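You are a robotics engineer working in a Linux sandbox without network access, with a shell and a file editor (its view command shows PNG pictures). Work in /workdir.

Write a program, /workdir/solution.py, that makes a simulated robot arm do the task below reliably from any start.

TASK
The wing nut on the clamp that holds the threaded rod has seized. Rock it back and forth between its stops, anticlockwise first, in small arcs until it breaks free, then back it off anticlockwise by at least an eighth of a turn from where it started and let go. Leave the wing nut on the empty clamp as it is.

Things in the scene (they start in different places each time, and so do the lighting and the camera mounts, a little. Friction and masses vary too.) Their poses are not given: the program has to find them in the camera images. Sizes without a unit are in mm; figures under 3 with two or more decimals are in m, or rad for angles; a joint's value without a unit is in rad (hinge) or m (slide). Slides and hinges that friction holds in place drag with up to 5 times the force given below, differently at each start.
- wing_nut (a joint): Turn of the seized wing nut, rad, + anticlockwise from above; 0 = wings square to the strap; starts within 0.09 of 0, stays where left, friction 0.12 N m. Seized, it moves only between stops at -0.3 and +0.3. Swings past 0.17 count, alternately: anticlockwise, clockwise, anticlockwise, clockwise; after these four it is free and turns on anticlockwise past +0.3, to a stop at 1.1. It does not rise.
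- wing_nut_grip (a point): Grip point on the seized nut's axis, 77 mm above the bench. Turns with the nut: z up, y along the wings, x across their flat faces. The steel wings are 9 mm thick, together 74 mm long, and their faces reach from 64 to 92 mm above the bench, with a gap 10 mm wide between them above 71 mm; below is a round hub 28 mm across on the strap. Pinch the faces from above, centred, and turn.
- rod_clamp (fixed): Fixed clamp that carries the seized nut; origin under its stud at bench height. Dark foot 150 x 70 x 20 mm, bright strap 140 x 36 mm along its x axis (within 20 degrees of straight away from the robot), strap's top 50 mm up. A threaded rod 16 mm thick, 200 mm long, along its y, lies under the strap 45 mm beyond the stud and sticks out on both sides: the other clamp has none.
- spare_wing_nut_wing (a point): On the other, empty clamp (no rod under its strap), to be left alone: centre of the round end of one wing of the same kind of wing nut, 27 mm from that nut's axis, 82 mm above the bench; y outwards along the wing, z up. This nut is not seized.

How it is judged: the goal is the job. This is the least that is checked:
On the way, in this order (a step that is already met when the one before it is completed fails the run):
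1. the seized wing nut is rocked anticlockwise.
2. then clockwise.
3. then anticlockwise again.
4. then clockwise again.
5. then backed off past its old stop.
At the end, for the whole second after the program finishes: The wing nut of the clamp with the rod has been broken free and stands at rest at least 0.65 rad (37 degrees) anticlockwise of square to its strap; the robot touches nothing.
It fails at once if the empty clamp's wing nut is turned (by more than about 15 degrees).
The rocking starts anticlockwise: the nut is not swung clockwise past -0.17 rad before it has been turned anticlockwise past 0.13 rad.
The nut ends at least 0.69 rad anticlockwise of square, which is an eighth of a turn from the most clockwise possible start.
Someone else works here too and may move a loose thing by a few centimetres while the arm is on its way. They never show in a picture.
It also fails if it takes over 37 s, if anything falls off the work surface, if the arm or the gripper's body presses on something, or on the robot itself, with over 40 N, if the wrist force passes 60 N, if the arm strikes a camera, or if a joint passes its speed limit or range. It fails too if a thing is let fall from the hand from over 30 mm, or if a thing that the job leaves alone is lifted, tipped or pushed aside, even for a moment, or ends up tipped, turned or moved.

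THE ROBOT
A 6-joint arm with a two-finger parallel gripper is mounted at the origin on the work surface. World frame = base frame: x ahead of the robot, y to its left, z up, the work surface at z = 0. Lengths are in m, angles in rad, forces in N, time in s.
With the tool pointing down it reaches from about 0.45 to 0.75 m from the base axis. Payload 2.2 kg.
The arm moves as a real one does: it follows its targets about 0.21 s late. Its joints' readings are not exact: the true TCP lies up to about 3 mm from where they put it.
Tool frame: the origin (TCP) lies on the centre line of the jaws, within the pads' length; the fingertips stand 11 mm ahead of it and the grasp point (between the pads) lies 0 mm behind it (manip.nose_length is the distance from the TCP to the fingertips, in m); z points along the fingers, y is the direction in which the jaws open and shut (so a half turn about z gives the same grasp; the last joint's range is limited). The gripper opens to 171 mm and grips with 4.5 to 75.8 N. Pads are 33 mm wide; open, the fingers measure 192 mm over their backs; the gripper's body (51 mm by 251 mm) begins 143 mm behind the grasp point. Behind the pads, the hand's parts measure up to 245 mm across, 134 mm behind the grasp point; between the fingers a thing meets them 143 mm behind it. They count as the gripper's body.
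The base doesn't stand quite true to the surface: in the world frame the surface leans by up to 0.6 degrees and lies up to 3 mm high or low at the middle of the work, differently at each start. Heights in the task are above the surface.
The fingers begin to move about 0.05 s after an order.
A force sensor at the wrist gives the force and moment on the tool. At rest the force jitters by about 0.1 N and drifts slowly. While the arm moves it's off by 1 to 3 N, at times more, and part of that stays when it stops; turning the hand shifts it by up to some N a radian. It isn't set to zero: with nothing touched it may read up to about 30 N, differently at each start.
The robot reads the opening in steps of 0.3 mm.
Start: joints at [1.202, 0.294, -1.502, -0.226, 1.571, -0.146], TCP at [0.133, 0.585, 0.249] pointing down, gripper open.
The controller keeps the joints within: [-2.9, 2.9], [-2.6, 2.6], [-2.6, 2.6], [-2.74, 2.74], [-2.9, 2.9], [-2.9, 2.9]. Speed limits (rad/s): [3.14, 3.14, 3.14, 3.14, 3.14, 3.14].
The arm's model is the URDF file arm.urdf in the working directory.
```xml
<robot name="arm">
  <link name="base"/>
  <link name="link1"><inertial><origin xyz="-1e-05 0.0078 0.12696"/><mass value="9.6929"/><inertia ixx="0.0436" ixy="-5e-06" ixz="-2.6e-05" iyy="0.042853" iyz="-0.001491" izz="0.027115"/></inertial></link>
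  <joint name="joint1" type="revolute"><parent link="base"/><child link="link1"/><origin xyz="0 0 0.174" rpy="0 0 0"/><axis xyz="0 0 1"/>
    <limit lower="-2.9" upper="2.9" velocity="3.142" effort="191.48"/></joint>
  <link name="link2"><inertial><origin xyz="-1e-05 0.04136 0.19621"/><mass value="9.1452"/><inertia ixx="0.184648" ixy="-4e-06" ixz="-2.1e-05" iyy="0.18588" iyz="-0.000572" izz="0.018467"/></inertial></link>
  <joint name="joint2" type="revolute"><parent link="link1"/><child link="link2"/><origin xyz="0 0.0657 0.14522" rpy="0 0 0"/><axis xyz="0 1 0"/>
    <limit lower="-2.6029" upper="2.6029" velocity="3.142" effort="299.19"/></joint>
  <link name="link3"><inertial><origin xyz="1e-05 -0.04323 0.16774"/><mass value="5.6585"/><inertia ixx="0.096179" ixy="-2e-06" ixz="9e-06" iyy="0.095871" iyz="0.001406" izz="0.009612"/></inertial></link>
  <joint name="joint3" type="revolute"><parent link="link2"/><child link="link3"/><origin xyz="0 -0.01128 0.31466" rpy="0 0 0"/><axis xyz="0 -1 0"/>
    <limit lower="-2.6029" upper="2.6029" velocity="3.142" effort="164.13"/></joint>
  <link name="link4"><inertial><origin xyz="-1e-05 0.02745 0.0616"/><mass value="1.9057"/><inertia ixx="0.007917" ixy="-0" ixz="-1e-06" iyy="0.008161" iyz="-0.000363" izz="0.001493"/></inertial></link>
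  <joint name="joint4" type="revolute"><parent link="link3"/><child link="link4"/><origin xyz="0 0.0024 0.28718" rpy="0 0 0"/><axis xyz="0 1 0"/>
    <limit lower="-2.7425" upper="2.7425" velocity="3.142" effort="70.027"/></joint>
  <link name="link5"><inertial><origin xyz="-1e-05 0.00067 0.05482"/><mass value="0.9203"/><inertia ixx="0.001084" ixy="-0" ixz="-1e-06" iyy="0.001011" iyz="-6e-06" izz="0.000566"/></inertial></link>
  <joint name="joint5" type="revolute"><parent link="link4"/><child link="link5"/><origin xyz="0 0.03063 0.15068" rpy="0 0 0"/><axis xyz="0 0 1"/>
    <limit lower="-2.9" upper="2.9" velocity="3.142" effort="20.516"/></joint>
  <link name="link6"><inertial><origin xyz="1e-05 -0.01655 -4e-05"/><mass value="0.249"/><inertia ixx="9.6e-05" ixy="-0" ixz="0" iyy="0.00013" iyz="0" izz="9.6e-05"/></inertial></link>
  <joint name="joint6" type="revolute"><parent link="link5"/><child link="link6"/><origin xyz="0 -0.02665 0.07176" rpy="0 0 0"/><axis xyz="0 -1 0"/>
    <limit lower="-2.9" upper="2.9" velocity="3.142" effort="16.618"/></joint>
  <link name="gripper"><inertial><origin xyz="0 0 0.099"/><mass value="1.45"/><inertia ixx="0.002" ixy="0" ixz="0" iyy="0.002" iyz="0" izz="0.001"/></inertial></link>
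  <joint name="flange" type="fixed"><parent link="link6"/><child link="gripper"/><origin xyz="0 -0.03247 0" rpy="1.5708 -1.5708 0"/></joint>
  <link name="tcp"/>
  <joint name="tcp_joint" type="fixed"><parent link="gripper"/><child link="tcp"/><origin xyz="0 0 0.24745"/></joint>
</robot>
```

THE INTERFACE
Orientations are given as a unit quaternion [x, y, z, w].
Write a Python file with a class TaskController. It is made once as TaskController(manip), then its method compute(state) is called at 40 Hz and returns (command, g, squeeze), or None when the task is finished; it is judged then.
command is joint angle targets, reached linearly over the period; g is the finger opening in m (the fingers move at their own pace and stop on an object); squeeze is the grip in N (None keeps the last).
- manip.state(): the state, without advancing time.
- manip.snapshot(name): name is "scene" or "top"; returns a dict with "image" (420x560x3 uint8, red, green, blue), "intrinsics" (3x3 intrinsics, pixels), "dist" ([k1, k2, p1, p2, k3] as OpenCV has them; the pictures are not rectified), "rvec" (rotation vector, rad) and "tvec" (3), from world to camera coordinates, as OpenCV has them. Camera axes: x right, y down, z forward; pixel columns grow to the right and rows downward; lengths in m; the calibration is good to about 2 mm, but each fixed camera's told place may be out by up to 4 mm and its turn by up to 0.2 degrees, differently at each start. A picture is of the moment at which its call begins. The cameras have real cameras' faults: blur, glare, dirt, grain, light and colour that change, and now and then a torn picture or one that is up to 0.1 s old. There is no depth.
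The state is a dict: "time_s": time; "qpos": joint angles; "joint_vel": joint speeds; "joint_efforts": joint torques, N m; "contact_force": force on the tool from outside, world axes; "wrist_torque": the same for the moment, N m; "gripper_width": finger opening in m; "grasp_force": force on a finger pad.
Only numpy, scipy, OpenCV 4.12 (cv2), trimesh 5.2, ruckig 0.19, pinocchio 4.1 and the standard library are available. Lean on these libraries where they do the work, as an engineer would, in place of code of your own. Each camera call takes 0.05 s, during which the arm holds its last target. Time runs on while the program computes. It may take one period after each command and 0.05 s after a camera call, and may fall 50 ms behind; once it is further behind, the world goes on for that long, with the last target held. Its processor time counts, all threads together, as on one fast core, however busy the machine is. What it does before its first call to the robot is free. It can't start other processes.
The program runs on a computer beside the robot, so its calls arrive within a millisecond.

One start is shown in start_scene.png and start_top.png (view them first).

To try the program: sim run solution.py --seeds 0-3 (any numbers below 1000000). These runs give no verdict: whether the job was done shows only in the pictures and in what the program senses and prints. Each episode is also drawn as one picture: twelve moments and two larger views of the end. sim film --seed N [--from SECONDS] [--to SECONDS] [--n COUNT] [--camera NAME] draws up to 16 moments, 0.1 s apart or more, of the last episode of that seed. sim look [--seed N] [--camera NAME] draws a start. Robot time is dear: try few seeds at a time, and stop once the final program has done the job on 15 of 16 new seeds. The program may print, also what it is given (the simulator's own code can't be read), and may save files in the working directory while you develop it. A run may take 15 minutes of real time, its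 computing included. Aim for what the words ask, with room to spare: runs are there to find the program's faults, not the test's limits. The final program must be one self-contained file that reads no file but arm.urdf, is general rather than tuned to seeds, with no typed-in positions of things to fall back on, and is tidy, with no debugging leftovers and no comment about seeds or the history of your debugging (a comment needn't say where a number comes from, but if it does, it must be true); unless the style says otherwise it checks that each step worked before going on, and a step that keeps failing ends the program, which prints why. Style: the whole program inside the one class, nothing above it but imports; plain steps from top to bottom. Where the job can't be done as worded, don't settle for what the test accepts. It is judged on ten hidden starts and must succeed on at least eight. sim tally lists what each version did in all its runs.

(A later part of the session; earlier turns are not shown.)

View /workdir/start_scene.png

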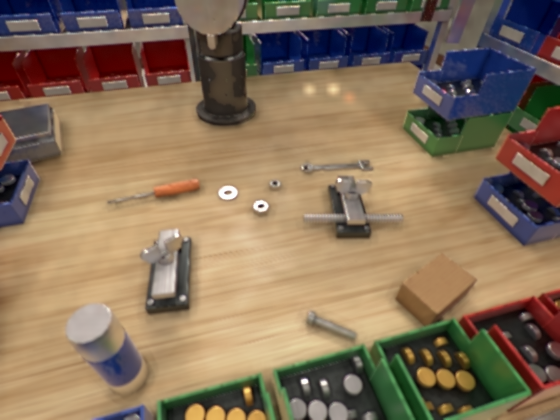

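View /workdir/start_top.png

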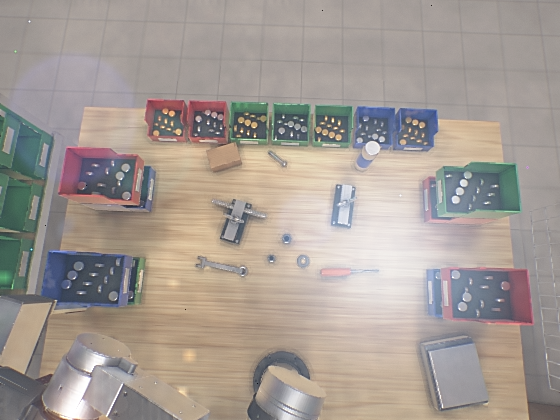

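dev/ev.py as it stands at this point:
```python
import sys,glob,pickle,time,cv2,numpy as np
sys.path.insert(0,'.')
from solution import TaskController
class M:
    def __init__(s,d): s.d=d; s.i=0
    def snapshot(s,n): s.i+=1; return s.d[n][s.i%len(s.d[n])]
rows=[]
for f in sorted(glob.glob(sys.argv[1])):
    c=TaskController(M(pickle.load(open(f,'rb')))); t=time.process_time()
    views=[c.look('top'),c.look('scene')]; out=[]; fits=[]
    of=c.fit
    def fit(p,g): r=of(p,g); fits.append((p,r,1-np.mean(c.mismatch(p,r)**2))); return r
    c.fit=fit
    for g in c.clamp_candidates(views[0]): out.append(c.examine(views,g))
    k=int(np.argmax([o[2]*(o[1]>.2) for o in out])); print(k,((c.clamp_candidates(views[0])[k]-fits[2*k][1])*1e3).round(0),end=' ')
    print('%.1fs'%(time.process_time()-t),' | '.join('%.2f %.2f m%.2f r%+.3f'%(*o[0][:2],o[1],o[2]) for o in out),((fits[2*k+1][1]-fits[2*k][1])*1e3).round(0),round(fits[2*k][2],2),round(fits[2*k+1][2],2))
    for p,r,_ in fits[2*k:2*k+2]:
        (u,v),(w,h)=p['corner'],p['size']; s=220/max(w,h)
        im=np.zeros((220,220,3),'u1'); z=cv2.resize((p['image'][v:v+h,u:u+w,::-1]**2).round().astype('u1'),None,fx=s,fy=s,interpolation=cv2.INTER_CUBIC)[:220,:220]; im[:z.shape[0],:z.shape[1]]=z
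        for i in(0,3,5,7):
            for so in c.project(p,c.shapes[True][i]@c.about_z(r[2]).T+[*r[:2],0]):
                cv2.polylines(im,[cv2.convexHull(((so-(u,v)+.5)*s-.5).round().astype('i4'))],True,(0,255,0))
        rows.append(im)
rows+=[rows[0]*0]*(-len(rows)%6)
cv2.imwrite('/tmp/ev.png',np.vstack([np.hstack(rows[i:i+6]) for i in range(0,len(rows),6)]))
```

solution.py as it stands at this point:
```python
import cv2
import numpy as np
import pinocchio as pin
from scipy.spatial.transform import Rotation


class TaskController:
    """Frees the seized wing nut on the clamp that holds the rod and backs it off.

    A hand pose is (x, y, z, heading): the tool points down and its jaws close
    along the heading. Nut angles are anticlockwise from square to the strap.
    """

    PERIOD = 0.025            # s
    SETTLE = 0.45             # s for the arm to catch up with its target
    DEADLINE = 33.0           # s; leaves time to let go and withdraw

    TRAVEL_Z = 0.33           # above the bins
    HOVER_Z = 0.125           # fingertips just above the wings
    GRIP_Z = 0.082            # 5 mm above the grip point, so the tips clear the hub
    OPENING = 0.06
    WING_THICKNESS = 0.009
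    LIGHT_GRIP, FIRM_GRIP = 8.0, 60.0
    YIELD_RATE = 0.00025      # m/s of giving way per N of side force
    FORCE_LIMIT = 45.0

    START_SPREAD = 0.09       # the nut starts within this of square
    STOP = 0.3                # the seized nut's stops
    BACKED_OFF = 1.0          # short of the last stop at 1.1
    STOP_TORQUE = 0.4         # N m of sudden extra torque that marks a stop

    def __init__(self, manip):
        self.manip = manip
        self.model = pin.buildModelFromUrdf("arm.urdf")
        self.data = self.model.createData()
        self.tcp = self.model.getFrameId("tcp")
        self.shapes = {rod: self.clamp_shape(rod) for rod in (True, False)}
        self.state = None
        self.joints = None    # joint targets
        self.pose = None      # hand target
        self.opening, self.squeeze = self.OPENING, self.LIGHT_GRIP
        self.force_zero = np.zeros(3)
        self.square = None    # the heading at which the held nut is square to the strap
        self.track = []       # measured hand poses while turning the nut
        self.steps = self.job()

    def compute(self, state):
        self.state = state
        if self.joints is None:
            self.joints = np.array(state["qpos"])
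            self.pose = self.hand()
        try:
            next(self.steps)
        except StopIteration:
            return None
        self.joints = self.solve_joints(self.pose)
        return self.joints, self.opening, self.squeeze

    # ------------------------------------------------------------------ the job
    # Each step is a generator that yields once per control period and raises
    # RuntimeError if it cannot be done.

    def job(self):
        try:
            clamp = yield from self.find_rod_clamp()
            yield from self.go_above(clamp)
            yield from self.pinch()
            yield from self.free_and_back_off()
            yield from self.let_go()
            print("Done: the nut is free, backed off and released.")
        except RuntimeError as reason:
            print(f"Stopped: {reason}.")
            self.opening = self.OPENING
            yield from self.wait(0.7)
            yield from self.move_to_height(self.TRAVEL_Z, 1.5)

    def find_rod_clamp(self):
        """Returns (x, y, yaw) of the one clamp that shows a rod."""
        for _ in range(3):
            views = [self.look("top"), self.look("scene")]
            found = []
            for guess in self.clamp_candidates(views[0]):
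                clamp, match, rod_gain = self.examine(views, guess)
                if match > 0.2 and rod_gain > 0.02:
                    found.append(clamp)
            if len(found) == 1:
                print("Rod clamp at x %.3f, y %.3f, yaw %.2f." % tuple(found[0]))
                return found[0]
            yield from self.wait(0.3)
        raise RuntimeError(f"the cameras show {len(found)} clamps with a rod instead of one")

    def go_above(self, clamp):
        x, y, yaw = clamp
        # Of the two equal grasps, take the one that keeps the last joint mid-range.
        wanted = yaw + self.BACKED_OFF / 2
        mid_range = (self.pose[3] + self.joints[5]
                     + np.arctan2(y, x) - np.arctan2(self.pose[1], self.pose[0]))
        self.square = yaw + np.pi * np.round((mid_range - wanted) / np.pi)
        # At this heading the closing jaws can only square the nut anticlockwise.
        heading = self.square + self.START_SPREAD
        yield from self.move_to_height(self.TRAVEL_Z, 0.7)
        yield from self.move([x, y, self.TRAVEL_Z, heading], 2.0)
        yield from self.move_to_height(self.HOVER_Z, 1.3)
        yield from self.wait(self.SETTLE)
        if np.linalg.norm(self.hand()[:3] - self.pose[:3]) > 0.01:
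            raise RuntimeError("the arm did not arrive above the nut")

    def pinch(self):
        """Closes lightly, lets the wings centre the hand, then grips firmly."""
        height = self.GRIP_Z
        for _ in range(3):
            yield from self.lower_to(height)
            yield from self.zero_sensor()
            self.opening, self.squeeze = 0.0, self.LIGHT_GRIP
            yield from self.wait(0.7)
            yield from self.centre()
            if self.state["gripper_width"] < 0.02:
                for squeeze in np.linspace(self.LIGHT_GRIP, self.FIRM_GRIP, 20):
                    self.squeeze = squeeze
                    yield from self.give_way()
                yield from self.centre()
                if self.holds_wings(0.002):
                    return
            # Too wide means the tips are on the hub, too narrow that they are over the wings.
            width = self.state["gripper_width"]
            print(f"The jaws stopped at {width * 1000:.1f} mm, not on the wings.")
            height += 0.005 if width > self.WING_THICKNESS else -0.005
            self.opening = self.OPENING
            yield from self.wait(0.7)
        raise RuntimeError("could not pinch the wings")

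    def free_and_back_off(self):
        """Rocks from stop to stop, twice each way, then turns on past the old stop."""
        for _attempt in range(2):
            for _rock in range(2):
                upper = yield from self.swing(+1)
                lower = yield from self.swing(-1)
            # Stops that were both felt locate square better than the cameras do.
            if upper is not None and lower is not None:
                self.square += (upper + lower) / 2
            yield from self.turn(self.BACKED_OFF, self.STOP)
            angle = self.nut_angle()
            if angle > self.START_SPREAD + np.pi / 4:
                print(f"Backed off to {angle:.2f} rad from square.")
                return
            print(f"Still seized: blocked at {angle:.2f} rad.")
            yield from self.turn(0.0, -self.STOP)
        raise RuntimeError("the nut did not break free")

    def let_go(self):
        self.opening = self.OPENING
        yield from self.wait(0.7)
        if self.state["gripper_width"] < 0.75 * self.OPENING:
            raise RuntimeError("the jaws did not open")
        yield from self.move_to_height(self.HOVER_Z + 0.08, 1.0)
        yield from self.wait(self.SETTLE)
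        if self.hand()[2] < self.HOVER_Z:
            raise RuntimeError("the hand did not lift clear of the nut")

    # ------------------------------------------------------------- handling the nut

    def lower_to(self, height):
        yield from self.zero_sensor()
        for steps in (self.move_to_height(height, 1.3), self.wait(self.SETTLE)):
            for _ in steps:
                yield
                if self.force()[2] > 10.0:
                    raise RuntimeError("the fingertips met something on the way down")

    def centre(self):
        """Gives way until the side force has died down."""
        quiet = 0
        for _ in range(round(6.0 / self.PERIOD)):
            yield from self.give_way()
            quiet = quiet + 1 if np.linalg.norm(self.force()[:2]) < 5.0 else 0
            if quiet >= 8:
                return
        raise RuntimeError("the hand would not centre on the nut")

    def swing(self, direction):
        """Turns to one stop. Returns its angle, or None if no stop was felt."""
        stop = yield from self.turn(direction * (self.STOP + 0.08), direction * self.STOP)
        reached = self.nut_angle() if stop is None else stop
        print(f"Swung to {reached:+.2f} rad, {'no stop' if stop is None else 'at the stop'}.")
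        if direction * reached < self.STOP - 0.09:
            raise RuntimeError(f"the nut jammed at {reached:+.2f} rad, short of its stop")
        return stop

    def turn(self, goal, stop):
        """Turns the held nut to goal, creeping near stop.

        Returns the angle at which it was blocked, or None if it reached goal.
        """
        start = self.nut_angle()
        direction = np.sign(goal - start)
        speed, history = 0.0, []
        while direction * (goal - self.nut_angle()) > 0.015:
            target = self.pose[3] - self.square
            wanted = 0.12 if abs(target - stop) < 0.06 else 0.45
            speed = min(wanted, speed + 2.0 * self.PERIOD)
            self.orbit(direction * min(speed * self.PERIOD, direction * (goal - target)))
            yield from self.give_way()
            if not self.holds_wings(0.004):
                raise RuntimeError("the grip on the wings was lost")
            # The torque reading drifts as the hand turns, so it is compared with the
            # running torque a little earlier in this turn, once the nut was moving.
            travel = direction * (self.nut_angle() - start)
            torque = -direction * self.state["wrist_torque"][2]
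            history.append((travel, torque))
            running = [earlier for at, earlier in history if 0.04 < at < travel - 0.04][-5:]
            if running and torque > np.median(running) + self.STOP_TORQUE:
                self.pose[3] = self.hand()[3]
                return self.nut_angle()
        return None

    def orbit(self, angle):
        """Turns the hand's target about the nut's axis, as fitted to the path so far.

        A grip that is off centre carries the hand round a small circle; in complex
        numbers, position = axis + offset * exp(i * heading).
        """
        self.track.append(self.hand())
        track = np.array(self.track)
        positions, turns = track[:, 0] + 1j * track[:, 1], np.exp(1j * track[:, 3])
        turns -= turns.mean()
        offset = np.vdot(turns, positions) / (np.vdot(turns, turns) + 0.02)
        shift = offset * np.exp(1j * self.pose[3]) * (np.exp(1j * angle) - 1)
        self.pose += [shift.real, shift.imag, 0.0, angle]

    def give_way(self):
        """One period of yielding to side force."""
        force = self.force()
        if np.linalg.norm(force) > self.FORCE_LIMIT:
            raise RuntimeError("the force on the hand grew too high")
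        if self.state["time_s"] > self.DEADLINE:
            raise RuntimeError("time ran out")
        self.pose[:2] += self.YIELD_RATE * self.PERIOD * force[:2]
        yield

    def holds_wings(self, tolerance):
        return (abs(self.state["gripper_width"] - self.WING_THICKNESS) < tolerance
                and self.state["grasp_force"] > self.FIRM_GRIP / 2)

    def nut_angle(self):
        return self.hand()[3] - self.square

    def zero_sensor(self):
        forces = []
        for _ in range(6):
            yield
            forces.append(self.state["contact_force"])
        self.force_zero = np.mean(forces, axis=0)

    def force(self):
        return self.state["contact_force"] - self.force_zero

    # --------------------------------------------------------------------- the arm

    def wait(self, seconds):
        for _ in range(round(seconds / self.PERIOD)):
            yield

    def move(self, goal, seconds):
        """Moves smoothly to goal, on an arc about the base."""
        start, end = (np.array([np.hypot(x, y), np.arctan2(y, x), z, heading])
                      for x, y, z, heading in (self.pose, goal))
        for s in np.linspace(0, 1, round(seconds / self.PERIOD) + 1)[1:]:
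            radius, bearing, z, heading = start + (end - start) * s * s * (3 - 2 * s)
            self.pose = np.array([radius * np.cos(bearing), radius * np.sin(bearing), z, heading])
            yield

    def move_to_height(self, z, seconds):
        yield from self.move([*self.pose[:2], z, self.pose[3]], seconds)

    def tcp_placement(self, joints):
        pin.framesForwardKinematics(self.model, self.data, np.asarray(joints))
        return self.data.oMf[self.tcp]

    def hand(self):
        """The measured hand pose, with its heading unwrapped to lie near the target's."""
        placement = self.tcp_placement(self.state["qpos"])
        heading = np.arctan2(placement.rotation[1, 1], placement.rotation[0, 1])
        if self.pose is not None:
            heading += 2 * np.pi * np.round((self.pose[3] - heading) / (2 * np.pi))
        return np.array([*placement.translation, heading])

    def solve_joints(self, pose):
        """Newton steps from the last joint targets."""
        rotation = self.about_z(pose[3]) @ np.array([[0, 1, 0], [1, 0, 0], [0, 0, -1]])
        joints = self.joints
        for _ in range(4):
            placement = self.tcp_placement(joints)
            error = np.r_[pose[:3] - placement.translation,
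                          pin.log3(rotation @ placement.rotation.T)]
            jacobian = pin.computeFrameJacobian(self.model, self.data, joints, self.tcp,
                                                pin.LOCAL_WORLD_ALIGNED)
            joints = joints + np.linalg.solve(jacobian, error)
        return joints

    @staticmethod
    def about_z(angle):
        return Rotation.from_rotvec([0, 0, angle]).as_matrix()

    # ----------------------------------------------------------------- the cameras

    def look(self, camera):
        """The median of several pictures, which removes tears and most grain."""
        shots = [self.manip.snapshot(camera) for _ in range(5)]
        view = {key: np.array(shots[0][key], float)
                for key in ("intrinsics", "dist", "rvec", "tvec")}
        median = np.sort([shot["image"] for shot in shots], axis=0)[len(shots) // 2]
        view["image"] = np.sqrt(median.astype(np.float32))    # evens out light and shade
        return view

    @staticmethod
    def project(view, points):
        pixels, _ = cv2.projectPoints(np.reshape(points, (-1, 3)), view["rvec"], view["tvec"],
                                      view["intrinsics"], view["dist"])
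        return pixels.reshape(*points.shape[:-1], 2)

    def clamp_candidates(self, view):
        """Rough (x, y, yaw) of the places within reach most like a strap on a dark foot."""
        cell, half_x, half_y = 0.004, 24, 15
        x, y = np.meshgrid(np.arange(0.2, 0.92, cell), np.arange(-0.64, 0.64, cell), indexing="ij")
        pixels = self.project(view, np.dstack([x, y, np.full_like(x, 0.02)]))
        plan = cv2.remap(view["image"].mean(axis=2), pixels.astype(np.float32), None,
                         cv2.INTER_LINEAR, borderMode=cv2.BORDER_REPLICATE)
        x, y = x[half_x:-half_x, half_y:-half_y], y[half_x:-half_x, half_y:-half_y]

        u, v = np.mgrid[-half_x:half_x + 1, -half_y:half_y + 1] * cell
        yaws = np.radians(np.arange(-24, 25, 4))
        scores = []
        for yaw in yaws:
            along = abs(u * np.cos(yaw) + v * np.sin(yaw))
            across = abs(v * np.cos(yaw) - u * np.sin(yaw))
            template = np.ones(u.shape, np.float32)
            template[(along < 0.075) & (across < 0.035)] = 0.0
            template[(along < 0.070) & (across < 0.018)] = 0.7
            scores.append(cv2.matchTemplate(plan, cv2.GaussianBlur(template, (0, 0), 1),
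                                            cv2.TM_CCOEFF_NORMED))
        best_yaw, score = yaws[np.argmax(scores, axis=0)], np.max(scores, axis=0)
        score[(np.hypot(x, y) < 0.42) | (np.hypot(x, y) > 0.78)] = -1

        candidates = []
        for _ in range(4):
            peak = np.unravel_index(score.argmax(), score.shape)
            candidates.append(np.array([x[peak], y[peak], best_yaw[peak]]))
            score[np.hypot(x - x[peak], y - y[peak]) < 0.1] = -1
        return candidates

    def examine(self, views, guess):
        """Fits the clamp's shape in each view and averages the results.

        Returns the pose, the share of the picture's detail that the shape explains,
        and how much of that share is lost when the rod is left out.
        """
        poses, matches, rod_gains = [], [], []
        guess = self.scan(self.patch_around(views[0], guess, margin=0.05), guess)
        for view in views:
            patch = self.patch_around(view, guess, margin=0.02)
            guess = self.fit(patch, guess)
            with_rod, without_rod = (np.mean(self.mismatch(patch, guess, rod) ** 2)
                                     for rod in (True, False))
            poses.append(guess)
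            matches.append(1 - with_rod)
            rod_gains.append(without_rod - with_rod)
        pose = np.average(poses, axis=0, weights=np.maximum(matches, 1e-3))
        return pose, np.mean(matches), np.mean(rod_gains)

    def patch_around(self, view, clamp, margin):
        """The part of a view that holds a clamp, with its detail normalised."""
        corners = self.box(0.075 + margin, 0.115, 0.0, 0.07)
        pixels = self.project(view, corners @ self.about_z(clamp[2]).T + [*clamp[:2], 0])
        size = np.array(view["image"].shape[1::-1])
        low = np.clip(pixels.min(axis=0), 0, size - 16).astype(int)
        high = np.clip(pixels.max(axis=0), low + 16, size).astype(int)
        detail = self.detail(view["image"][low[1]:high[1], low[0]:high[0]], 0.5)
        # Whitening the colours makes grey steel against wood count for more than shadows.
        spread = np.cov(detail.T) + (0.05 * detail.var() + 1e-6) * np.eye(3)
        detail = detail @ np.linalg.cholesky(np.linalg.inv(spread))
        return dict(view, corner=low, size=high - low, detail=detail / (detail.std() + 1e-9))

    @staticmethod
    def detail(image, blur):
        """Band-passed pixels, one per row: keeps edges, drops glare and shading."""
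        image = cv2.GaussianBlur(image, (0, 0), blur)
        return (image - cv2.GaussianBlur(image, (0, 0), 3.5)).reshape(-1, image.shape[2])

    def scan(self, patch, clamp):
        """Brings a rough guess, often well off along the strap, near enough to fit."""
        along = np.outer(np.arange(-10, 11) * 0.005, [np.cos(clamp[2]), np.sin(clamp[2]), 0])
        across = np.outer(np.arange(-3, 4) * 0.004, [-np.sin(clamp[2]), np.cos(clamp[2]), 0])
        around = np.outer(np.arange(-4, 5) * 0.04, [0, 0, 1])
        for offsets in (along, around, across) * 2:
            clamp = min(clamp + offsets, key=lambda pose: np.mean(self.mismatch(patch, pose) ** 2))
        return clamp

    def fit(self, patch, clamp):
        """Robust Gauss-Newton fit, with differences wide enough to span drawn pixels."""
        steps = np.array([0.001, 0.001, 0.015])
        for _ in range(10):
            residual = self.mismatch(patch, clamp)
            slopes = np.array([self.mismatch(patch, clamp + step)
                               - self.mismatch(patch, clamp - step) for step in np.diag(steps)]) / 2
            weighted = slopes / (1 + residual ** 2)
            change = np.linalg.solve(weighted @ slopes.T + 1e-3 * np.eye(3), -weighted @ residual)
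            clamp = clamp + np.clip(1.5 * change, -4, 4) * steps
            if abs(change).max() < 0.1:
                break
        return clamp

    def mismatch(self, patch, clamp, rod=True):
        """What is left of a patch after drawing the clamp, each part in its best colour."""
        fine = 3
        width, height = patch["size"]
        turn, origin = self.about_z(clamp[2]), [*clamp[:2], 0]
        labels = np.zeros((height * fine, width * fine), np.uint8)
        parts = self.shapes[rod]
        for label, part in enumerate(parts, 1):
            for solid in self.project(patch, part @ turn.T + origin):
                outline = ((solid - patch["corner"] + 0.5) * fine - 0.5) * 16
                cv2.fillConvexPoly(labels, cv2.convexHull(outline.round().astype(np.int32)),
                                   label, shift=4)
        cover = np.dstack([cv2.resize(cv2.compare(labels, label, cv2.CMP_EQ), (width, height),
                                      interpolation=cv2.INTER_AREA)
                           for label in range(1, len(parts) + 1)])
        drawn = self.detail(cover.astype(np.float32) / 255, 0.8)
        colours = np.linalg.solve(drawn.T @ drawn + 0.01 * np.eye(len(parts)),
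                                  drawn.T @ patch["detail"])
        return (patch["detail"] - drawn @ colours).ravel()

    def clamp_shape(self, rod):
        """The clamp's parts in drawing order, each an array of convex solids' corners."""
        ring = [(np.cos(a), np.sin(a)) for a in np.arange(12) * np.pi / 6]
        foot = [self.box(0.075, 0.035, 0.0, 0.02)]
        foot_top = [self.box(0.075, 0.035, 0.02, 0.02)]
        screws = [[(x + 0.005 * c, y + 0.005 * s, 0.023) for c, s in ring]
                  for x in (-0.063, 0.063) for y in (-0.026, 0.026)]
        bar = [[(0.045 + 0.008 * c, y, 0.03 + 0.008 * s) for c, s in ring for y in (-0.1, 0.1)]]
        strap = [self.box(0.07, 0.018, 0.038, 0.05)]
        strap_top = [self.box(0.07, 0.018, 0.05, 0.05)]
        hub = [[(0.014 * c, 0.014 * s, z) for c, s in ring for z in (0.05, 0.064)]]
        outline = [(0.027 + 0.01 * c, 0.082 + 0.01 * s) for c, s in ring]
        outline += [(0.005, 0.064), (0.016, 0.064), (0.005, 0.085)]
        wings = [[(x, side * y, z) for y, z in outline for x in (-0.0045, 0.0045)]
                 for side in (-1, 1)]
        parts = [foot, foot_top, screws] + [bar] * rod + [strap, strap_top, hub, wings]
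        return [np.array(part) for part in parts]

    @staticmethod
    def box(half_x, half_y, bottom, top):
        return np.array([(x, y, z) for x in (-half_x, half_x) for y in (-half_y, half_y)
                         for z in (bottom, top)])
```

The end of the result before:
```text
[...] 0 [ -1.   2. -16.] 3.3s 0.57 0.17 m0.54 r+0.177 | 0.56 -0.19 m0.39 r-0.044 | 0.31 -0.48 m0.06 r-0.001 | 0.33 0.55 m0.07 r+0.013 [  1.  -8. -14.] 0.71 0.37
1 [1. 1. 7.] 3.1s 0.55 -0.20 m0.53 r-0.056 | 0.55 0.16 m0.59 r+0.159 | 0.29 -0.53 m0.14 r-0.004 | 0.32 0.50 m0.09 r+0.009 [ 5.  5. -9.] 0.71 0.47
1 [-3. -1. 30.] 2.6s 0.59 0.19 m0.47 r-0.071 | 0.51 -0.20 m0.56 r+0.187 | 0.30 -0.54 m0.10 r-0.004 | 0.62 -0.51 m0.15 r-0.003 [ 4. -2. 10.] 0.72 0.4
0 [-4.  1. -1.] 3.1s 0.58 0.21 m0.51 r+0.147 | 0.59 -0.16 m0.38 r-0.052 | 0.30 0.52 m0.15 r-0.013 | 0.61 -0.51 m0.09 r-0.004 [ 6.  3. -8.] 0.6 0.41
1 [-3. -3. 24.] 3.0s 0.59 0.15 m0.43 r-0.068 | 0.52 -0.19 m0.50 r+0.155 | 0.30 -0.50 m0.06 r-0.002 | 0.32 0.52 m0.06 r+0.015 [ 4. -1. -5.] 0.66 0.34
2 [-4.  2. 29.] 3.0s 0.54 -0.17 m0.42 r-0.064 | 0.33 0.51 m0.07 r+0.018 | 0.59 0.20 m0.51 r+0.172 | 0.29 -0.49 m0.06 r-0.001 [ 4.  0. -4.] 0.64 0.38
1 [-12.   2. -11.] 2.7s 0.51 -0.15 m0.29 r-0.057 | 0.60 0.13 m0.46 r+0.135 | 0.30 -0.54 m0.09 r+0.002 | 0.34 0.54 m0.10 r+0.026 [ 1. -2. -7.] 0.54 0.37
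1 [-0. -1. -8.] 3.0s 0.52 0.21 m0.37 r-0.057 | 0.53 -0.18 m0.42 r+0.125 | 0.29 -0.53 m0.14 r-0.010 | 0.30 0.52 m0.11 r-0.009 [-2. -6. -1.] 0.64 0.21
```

```bash
cd /workdir; python3 - <<'E'
import pickle,glob,cv2,numpy as np
fs=sorted(glob.glob('data/t_*'))
from solution import TaskController as T
c=T(None); out=[]
for i in(4,10,20):
    d=pickle.load(open(fs[i],'rb')); c.manip=type('M',(),{'snapshot':lambda s,n:d[n][0]})()
    v=c.look('top'); im=cv2.resize(d['top'][0]['image'][...,::-1],None,fx=4,fy=4,interpolation=cv2.INTER_CUBIC)
    for g in c.clamp_candidates(v):
        print(i,g.round(3)); uv=c.project(v,c.shapes[1][1][0]@c.about_z(g[2]).T+[*g[:2],0]); cv2.polylines(im,[cv2.convexHull((uv*4+1.5).astype('i4'))],True,(0,255,0))
    out.append(np.hstack([im[620:1060,700:1600],cv2.resize(d['scene'][0]['image'][100:340,90:450,::-1],(660,440))]))
cv2.imwrite('/tmp/p.png',np.vstack(out))
E
```

View /tmp/p.png

```text
4 [ 0.528  0.148 -0.279]
4 [ 0.572 -0.112  0.279]
4 [0.3   0.532 0.07 ]
4 [ 0.3   -0.504 -0.14 ]
10 [0.56  0.196 0.209]
10 [ 0.512 -0.156  0.209]
10 [0.3   0.544 0.   ]
10 [ 0.592 -0.5    0.279]
20 [ 0.54  -0.168  0.   ]
20 [ 0.588  0.2   -0.209]
20 [0.296 0.488 0.   ]
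20 [ 0.296 -0.492  0.   ]
```

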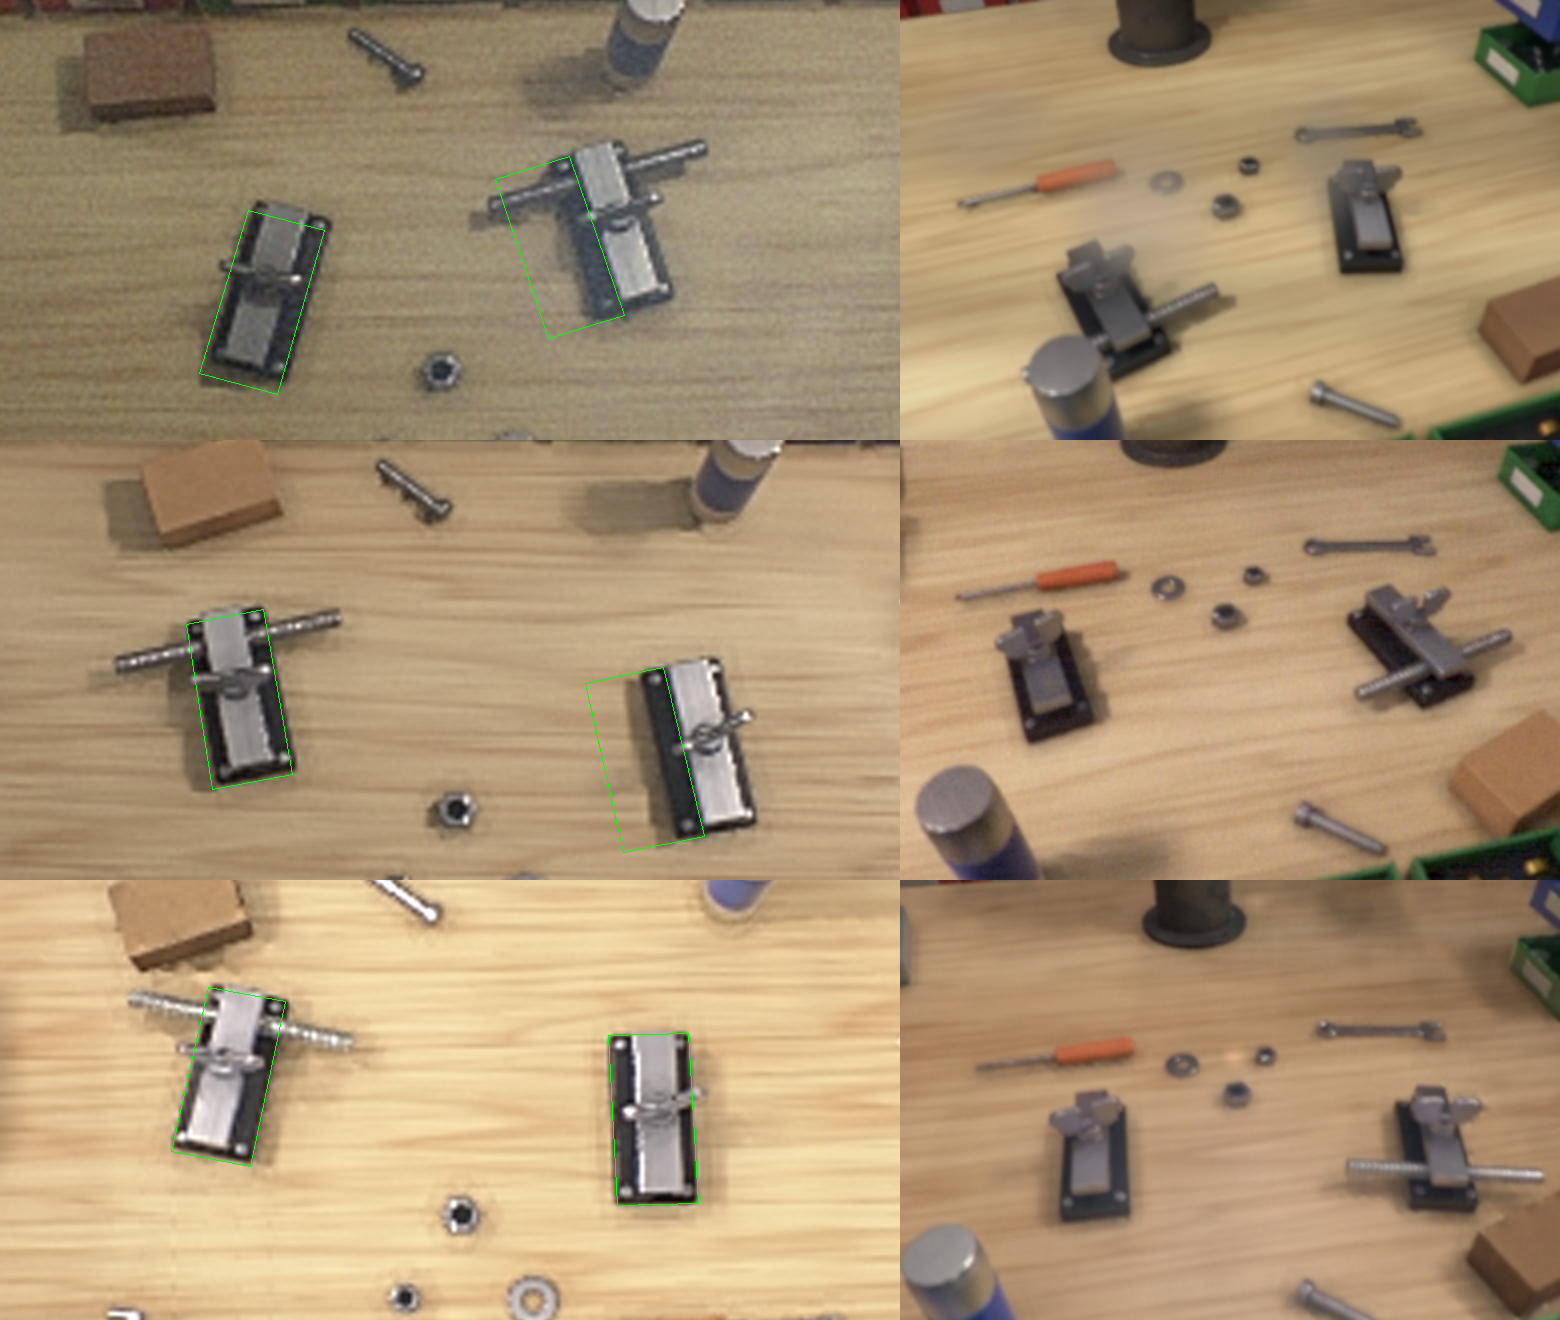

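```bash
cd /workdir; python3 - <<'E'
s=open('solution.py').read()
def rep(a,b):
    global s
    assert s.count(a)==1,a
    s=s.replace(a,b)
def cut(a,b,new):
    global s
    i=s.index(a); j=s.index(b,i); s=s[:i]+new+s[j:]
rep("from scipy.spatial","from scipy import fft\nfrom scipy.spatial")
cut("    def scan(","    def fit(","")
rep("        guess = self.scan(self.patch_around(views[0], guess, margin=0.05), guess)\n","")
rep("self.patch_around(view, guess, margin=0.02)","self.patch_around(view, guess)")
rep("def patch_around(self, view, clamp, margin):","def patch_around(self, view, clamp, margin=0.02):")
rep("self.box(0.075 + margin, 0.115, 0.0, 0.07)","self.box(0.075 + margin, 0.095 + margin, 0.0, 0.07)")
cut("    def clamp_candidates(","    def examine(",'''    def clamp_candidates(self, view):
        """Rough (x, y, yaw) of the three places within reach that look most like a clamp."""
        tile = 0.15
        guesses = [self.search_tile(view, x, y, tile / 2 + 0.005)
                   for x in np.arange(0.375, 0.8, tile) for y in np.arange(-0.6, 0.61, tile)
                   if 0.35 < np.hypot(x, y) < 0.8]
        guesses.sort(key=lambda guess: self.misfit(self.patch_around(view, guess), guess))
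        candidates = []
        for guess in guesses:
            if all(np.linalg.norm(guess[:2] - other[:2]) > 0.1 for other in candidates):
                candidates.append(guess)
        return candidates[:3]

    def search_tile(self, view, x, y, span):
        """Slides the drawn clamp, at every yaw, up to span from (x, y). Returns the best pose."""
        patch = self.patch_around(view, (x, y, 0.0), margin=span + 0.02)
        shape = tuple(patch["size"][::-1])
        padded = [fft.next_fast_len(int(n), real=True) for n in shape]

        def spectra(columns):
            return fft.rfft2(columns.T.reshape(-1, *shape).astype(np.float32), padded)

        # Where on the bench each shift in pixels would put the clamp.
        centre, *steps = self.project(view, np.array([(x, y, 0.03), (x + 0.01, y, 0.03),
                                                      (x, y + 0.01, 0.03)]))
        rows, columns = (fft.fftfreq(n, 1 / n) for n in padded)
        shifts = np.dstack(np.meshgrid(columns, rows)) @ np.linalg.inv(steps - centre) * 0.01
        in_tile = abs(shifts).max(axis=2) < span

        seen = spectra(patch["detail"])
        yaws = np.radians(np.arange(-20, 21, 5))
        explained = []
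        for yaw in yaws:
            basis, _ = np.linalg.qr(self.draw(patch, (x, y, yaw), rod=True))
            overlap = fft.irfft2(spectra(basis).conj()[:, None] * seen, padded)
            explained.append((overlap ** 2).sum(axis=(0, 1)) * in_tile)
        best_yaw, row, column = np.unravel_index(np.argmax(explained), np.shape(explained))
        return np.array([*(shifts[row, column] + (x, y)), yaws[best_yaw]])

''')
rep("""            with_rod, without_rod = (np.mean(self.mismatch(patch, guess, rod) ** 2)
                                     for rod in (True, False))
""","""            with_rod, without_rod = self.misfit(patch, guess), self.misfit(patch, guess, rod=False)
""")
cut("    def mismatch(","        fine = 3",'''    def misfit(self, patch, clamp, rod=True):
        return np.mean(self.mismatch(patch, clamp, rod) ** 2)

    def mismatch(self, patch, clamp, rod=True):
        """What is left of a patch after drawing the clamp, each part in its best colour."""
        drawn = self.draw(patch, clamp, rod)
        colours = np.linalg.solve(drawn.T @ drawn + 0.01 * np.eye(drawn.shape[1]),
                                  drawn.T @ patch["detail"])
        return (patch["detail"] - drawn @ colours).ravel()

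    def draw(self, patch, clamp, rod):
        """The detail that each visible part of the clamp adds to a patch, one per column."""
''')
cut("        drawn = self.detail(cover","    def clamp_shape","        return self.detail(cover.astype(np.float32) / 255, 0.8)\n\n")
cut("        for _ in range(3):\n            views","    def go_above",'''        for _ in range(3):
            views = [self.look("top"), self.look("scene")]
            results = [self.examine(views, guess) for guess in self.clamp_candidates(views[0])]
            found = [clamp for clamp, match, rod_gain in results if match > 0.2 and rod_gain > 0.04]
            if len(found) == 1:
                print("Rod clamp at x %.3f, y %.3f, yaw %.2f." % tuple(found[0]))
                return found[0]
            yield from self.wait(0.3)
        raise RuntimeError(f"the cameras show {len(found)} clamps with a rod instead of one")

''')
open('solution.py','w').write(s)
E
sed -i "s/for g in c.clamp_candidates(views\[0\]): out/C=c.clamp_candidates(views[0])\n    for g in C: out/; s/((c.clamp_candidates(views\[0\])\[k\]/((C[k]/" dev/ev.py
export OMP_NUM_THREADS=1; python3 dev/ev.py 'data/s_1*.pkl'; python3 dev/ev.py 'data/t_*.pkl'
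```

View /tmp/ev.png

```text
0 [-1. -1. -6.] 4.4s 0.53 -0.18 m0.49 r+0.141 | 0.55 0.22 m0.41 r-0.059 | 0.32 -0.22 m0.09 r+0.075 [ 5. -7.  2.] 0.69 0.28
0 [  1.  -1. -22.] 3.6s 0.53 0.16 m0.54 r+0.159 | 0.56 -0.15 m0.39 r-0.070 | 0.36 -0.17 m0.11 r+0.017 [-7.  1. -4.] 0.61 0.46
1 [-2.  1. 39.] 3.9s 0.51 0.15 m0.38 r-0.038 | 0.51 -0.18 m0.46 r+0.144 | 0.36 -0.17 m0.11 r+0.016 [2. 2. 5.] 0.59 0.33
1 [-1.  1. 33.] 3.8s 0.58 -0.14 m0.35 r-0.055 | 0.57 0.16 m0.35 r+0.085 | 0.36 0.21 m0.11 r+0.014 [-5. -2. 13.] 0.51 0.2
0 [-0.  1. -7.] 3.7s 0.59 0.18 m0.60 r+0.167 | 0.56 -0.19 m0.50 r-0.062 | 0.36 0.22 m0.11 r+0.016 [-4.  4.  3.] 0.69 0.51
0 [  0.  -2. -40.] 4.0s 0.50 -0.18 m0.47 r+0.150 | 0.58 0.20 m0.42 r-0.066 | 0.35 0.21 m0.15 r+0.058 [ 4. -2. 17.] 0.71 0.24
0 [ -1.   0. -11.] 4.3s 0.53 -0.14 m0.45 r+0.137 | 0.56 0.21 m0.39 r-0.065 | 0.32 -0.24 m0.11 r+0.088 [-1.  2.  4.] 0.58 0.33
0 [  0.  -2. -16.] 3.6s 0.55 0.16 m0.51 r+0.166 | 0.60 -0.16 m0.48 r-0.057 | 0.30 -0.54 m0.09 r-0.003 [-1.  3. -2.] 0.63 0.39
0 [1. 1. 7.] 4.1s 0.54 0.22 m0.51 r+0.160 | 0.59 -0.19 m0.44 r-0.034 | 0.30 0.52 m0.14 r-0.015 [ 4.  0. -4.] 0.7 0.31
0 [-0. -0. 11.] 4.0s 0.57 -0.14 m0.48 r+0.126 | 0.59 0.16 m0.38 r-0.059 | 0.32 -0.53 m0.10 r+0.002 [-6. -0.  3.] 0.61 0.35
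0 [ 0. -1. 37.] 3.7s 0.60 0.15 m0.52 r+0.150 | 0.55 -0.21 m0.40 r-0.060 | 0.30 -0.53 m0.11 r+0.003 [-1.  5.  0.] 0.62 0.42
0 [-2. -0. 14.] 4.1s 0.51 0.17 m0.50 r+0.138 | 0.51 -0.14 m0.42 r-0.037 | 0.32 -0.22 m0.12 r+0.100 [  5.  -2. -12.] 0.61 0.39
0 [ 1.  0. 12.] 3.2s 0.59 0.15 m0.49 r+0.194 | 0.54 -0.21 m0.34 r-0.071 | 0.30 -0.53 m0.15 r-0.009 [-5. -2.  2.] 0.49 0.49
1 [  1.  -1. -11.] 3.5s 0.50 -0.20 m0.42 r-0.073 | 0.55 0.20 m0.42 r+0.134 | 0.36 0.20 m0.12 r+0.042 [-4.  1. -0.] 0.46 0.37
1 [  1.   1. -28.] 3.5s 0.56 0.20 m0.40 r-0.051 | 0.54 -0.14 m0.42 r+0.148 | 0.35 0.21 m0.18 r+0.065 [ 4. -4.  1.] 0.54 0.31
1 [ -1.   0. -35.] 3.7s 0.58 0.19 m0.39 r-0.056 | 0.52 -0.20 m0.43 r+0.139 | 0.36 0.21 m0.15 r+0.069 [-1.  3. -1.] 0.56 0.29
0 [ 0. -1.  0.] 4.0s 0.59 -0.16 m0.37 r+0.077 | 0.54 0.14 m0.40 r-0.071 | 0.35 -0.18 m0.13 r+0.026 [  4.   8. -26.] 0.55 0.2
0 [  1.   0. -30.] 3.7s 0.58 -0.15 m0.47 r+0.139 | 0.57 0.18 m0.50 r-0.062 | 0.35 0.20 m0.14 r+0.048 [ 4. -1. -4.] 0.64 0.3
0 [ -0.  -1. -33.] 3.5s 0.58 -0.21 m0.41 r+0.131 | 0.52 0.16 m0.40 r-0.062 | 0.36 -0.17 m0.11 r+0.008 [-0. -2. -3.] 0.56 0.26
0 [ 1. -0. 13.] 3.6s 0.56 0.21 m0.38 r+0.115 | 0.52 -0.15 m0.40 r-0.059 | 0.31 -0.53 m0.16 r-0.010 [-2. -5.  2.] 0.53 0.23
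0 [  1.  -0. -22.] 3.3s 0.51 -0.16 m0.48 r+0.138 | 0.57 0.19 m0.45 r-0.065 | 0.36 0.22 m0.14 r+0.045 [ 2. -3. 14.] 0.67 0.3
0 [  1.  -2. -43.] 3.7s 0.60 -0.14 m0.51 r+0.151 | 0.51 0.16 m0.48 r-0.063 | 0.31 -0.53 m0.15 r-0.004 [-0. -6.  0.] 0.62 0.41
0 [-1. -2. 20.] 3.8s 0.56 0.19 m0.50 r+0.128 | 0.52 -0.20 m0.40 r-0.050 | 0.36 0.20 m0.11 r+0.013 [-4. -3.  0.] 0.65 0.34
0 [-2.  0.  6.] 4.4s 0.52 -0.21 m0.45 r+0.130 | 0.57 0.18 m0.34 r-0.050 | 0.36 0.22 m0.18 r+0.085 [ 7. -2.  8.] 0.67 0.24
1 [ 1.  0. 22.] 4.1s 0.53 -0.16 m0.46 r-0.063 | 0.53 0.13 m0.51 r+0.159 | 0.34 0.52 m0.10 r+0.023 [-2.  4.  3.] 0.66 0.35
0 [ -0.  -1. -20.] 4.6s 0.55 0.21 m0.51 r+0.150 | 0.53 -0.20 m0.44 r-0.057 | 0.31 0.54 m0.07 r-0.005 [-4. -2. -8.] 0.68 0.34
0 [ -0.  -1. -32.] 4.1s 0.52 0.18 m0.52 r+0.156 | 0.52 -0.15 m0.37 r-0.049 | 0.33 -0.23 m0.09 r+0.075 [ -3.   1. -12.] 0.68 0.37
0 [  0.  -1. -35.] 4.8s 0.57 0.17 m0.54 r+0.176 | 0.56 -0.19 m0.40 r-0.044 | 0.36 0.22 m0.18 r+0.083 [  1.  -8. -16.] 0.71 0.37
0 [-1. -1. 25.] 4.1s 0.55 0.16 m0.59 r+0.160 | 0.55 -0.20 m0.53 r-0.056 | 0.34 -0.17 m0.13 r+0.025 [ 5.  4. -7.] 0.71 0.47
0 [-1. -0. 48.] 3.7s 0.51 -0.20 m0.56 r+0.186 | 0.59 0.19 m0.46 r-0.070 | 0.35 0.21 m0.15 r+0.071 [ 4. -2. 10.] 0.72 0.4
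1 [-1. -1. 33.] 4.0s 0.59 -0.16 m0.38 r-0.051 | 0.58 0.21 m0.50 r+0.145 | 0.30 0.52 m0.15 r-0.013 [ 6.  3. -8.] 0.59 0.41
0 [ -0.   1. -10.] 3.7s 0.52 -0.19 m0.50 r+0.154 | 0.59 0.15 m0.43 r-0.067 | 0.30 -0.57 m0.14 r+0.006 [ 4. -1. -4.] 0.66 0.34
0 [  1.  -0. -24.] 3.9s 0.59 0.20 m0.51 r+0.172 | 0.54 -0.17 m0.42 r-0.064 | 0.36 0.23 m0.19 r+0.092 [ 4.  0. -4.] 0.64 0.38
0 [ 0.  1. -8.] 3.8s 0.60 0.13 m0.46 r+0.136 | 0.51 -0.15 m0.30 r-0.058 | 0.34 0.54 m0.10 r+0.026 [ 1. -2. -5.] 0.54 0.38
0 [-1.  1. 44.] 3.7s 0.53 -0.18 m0.42 r+0.126 | 0.52 0.21 m0.37 r-0.057 | 0.30 0.54 m0.11 r-0.008 [-2. -6. -2.] 0.64 0.2
```

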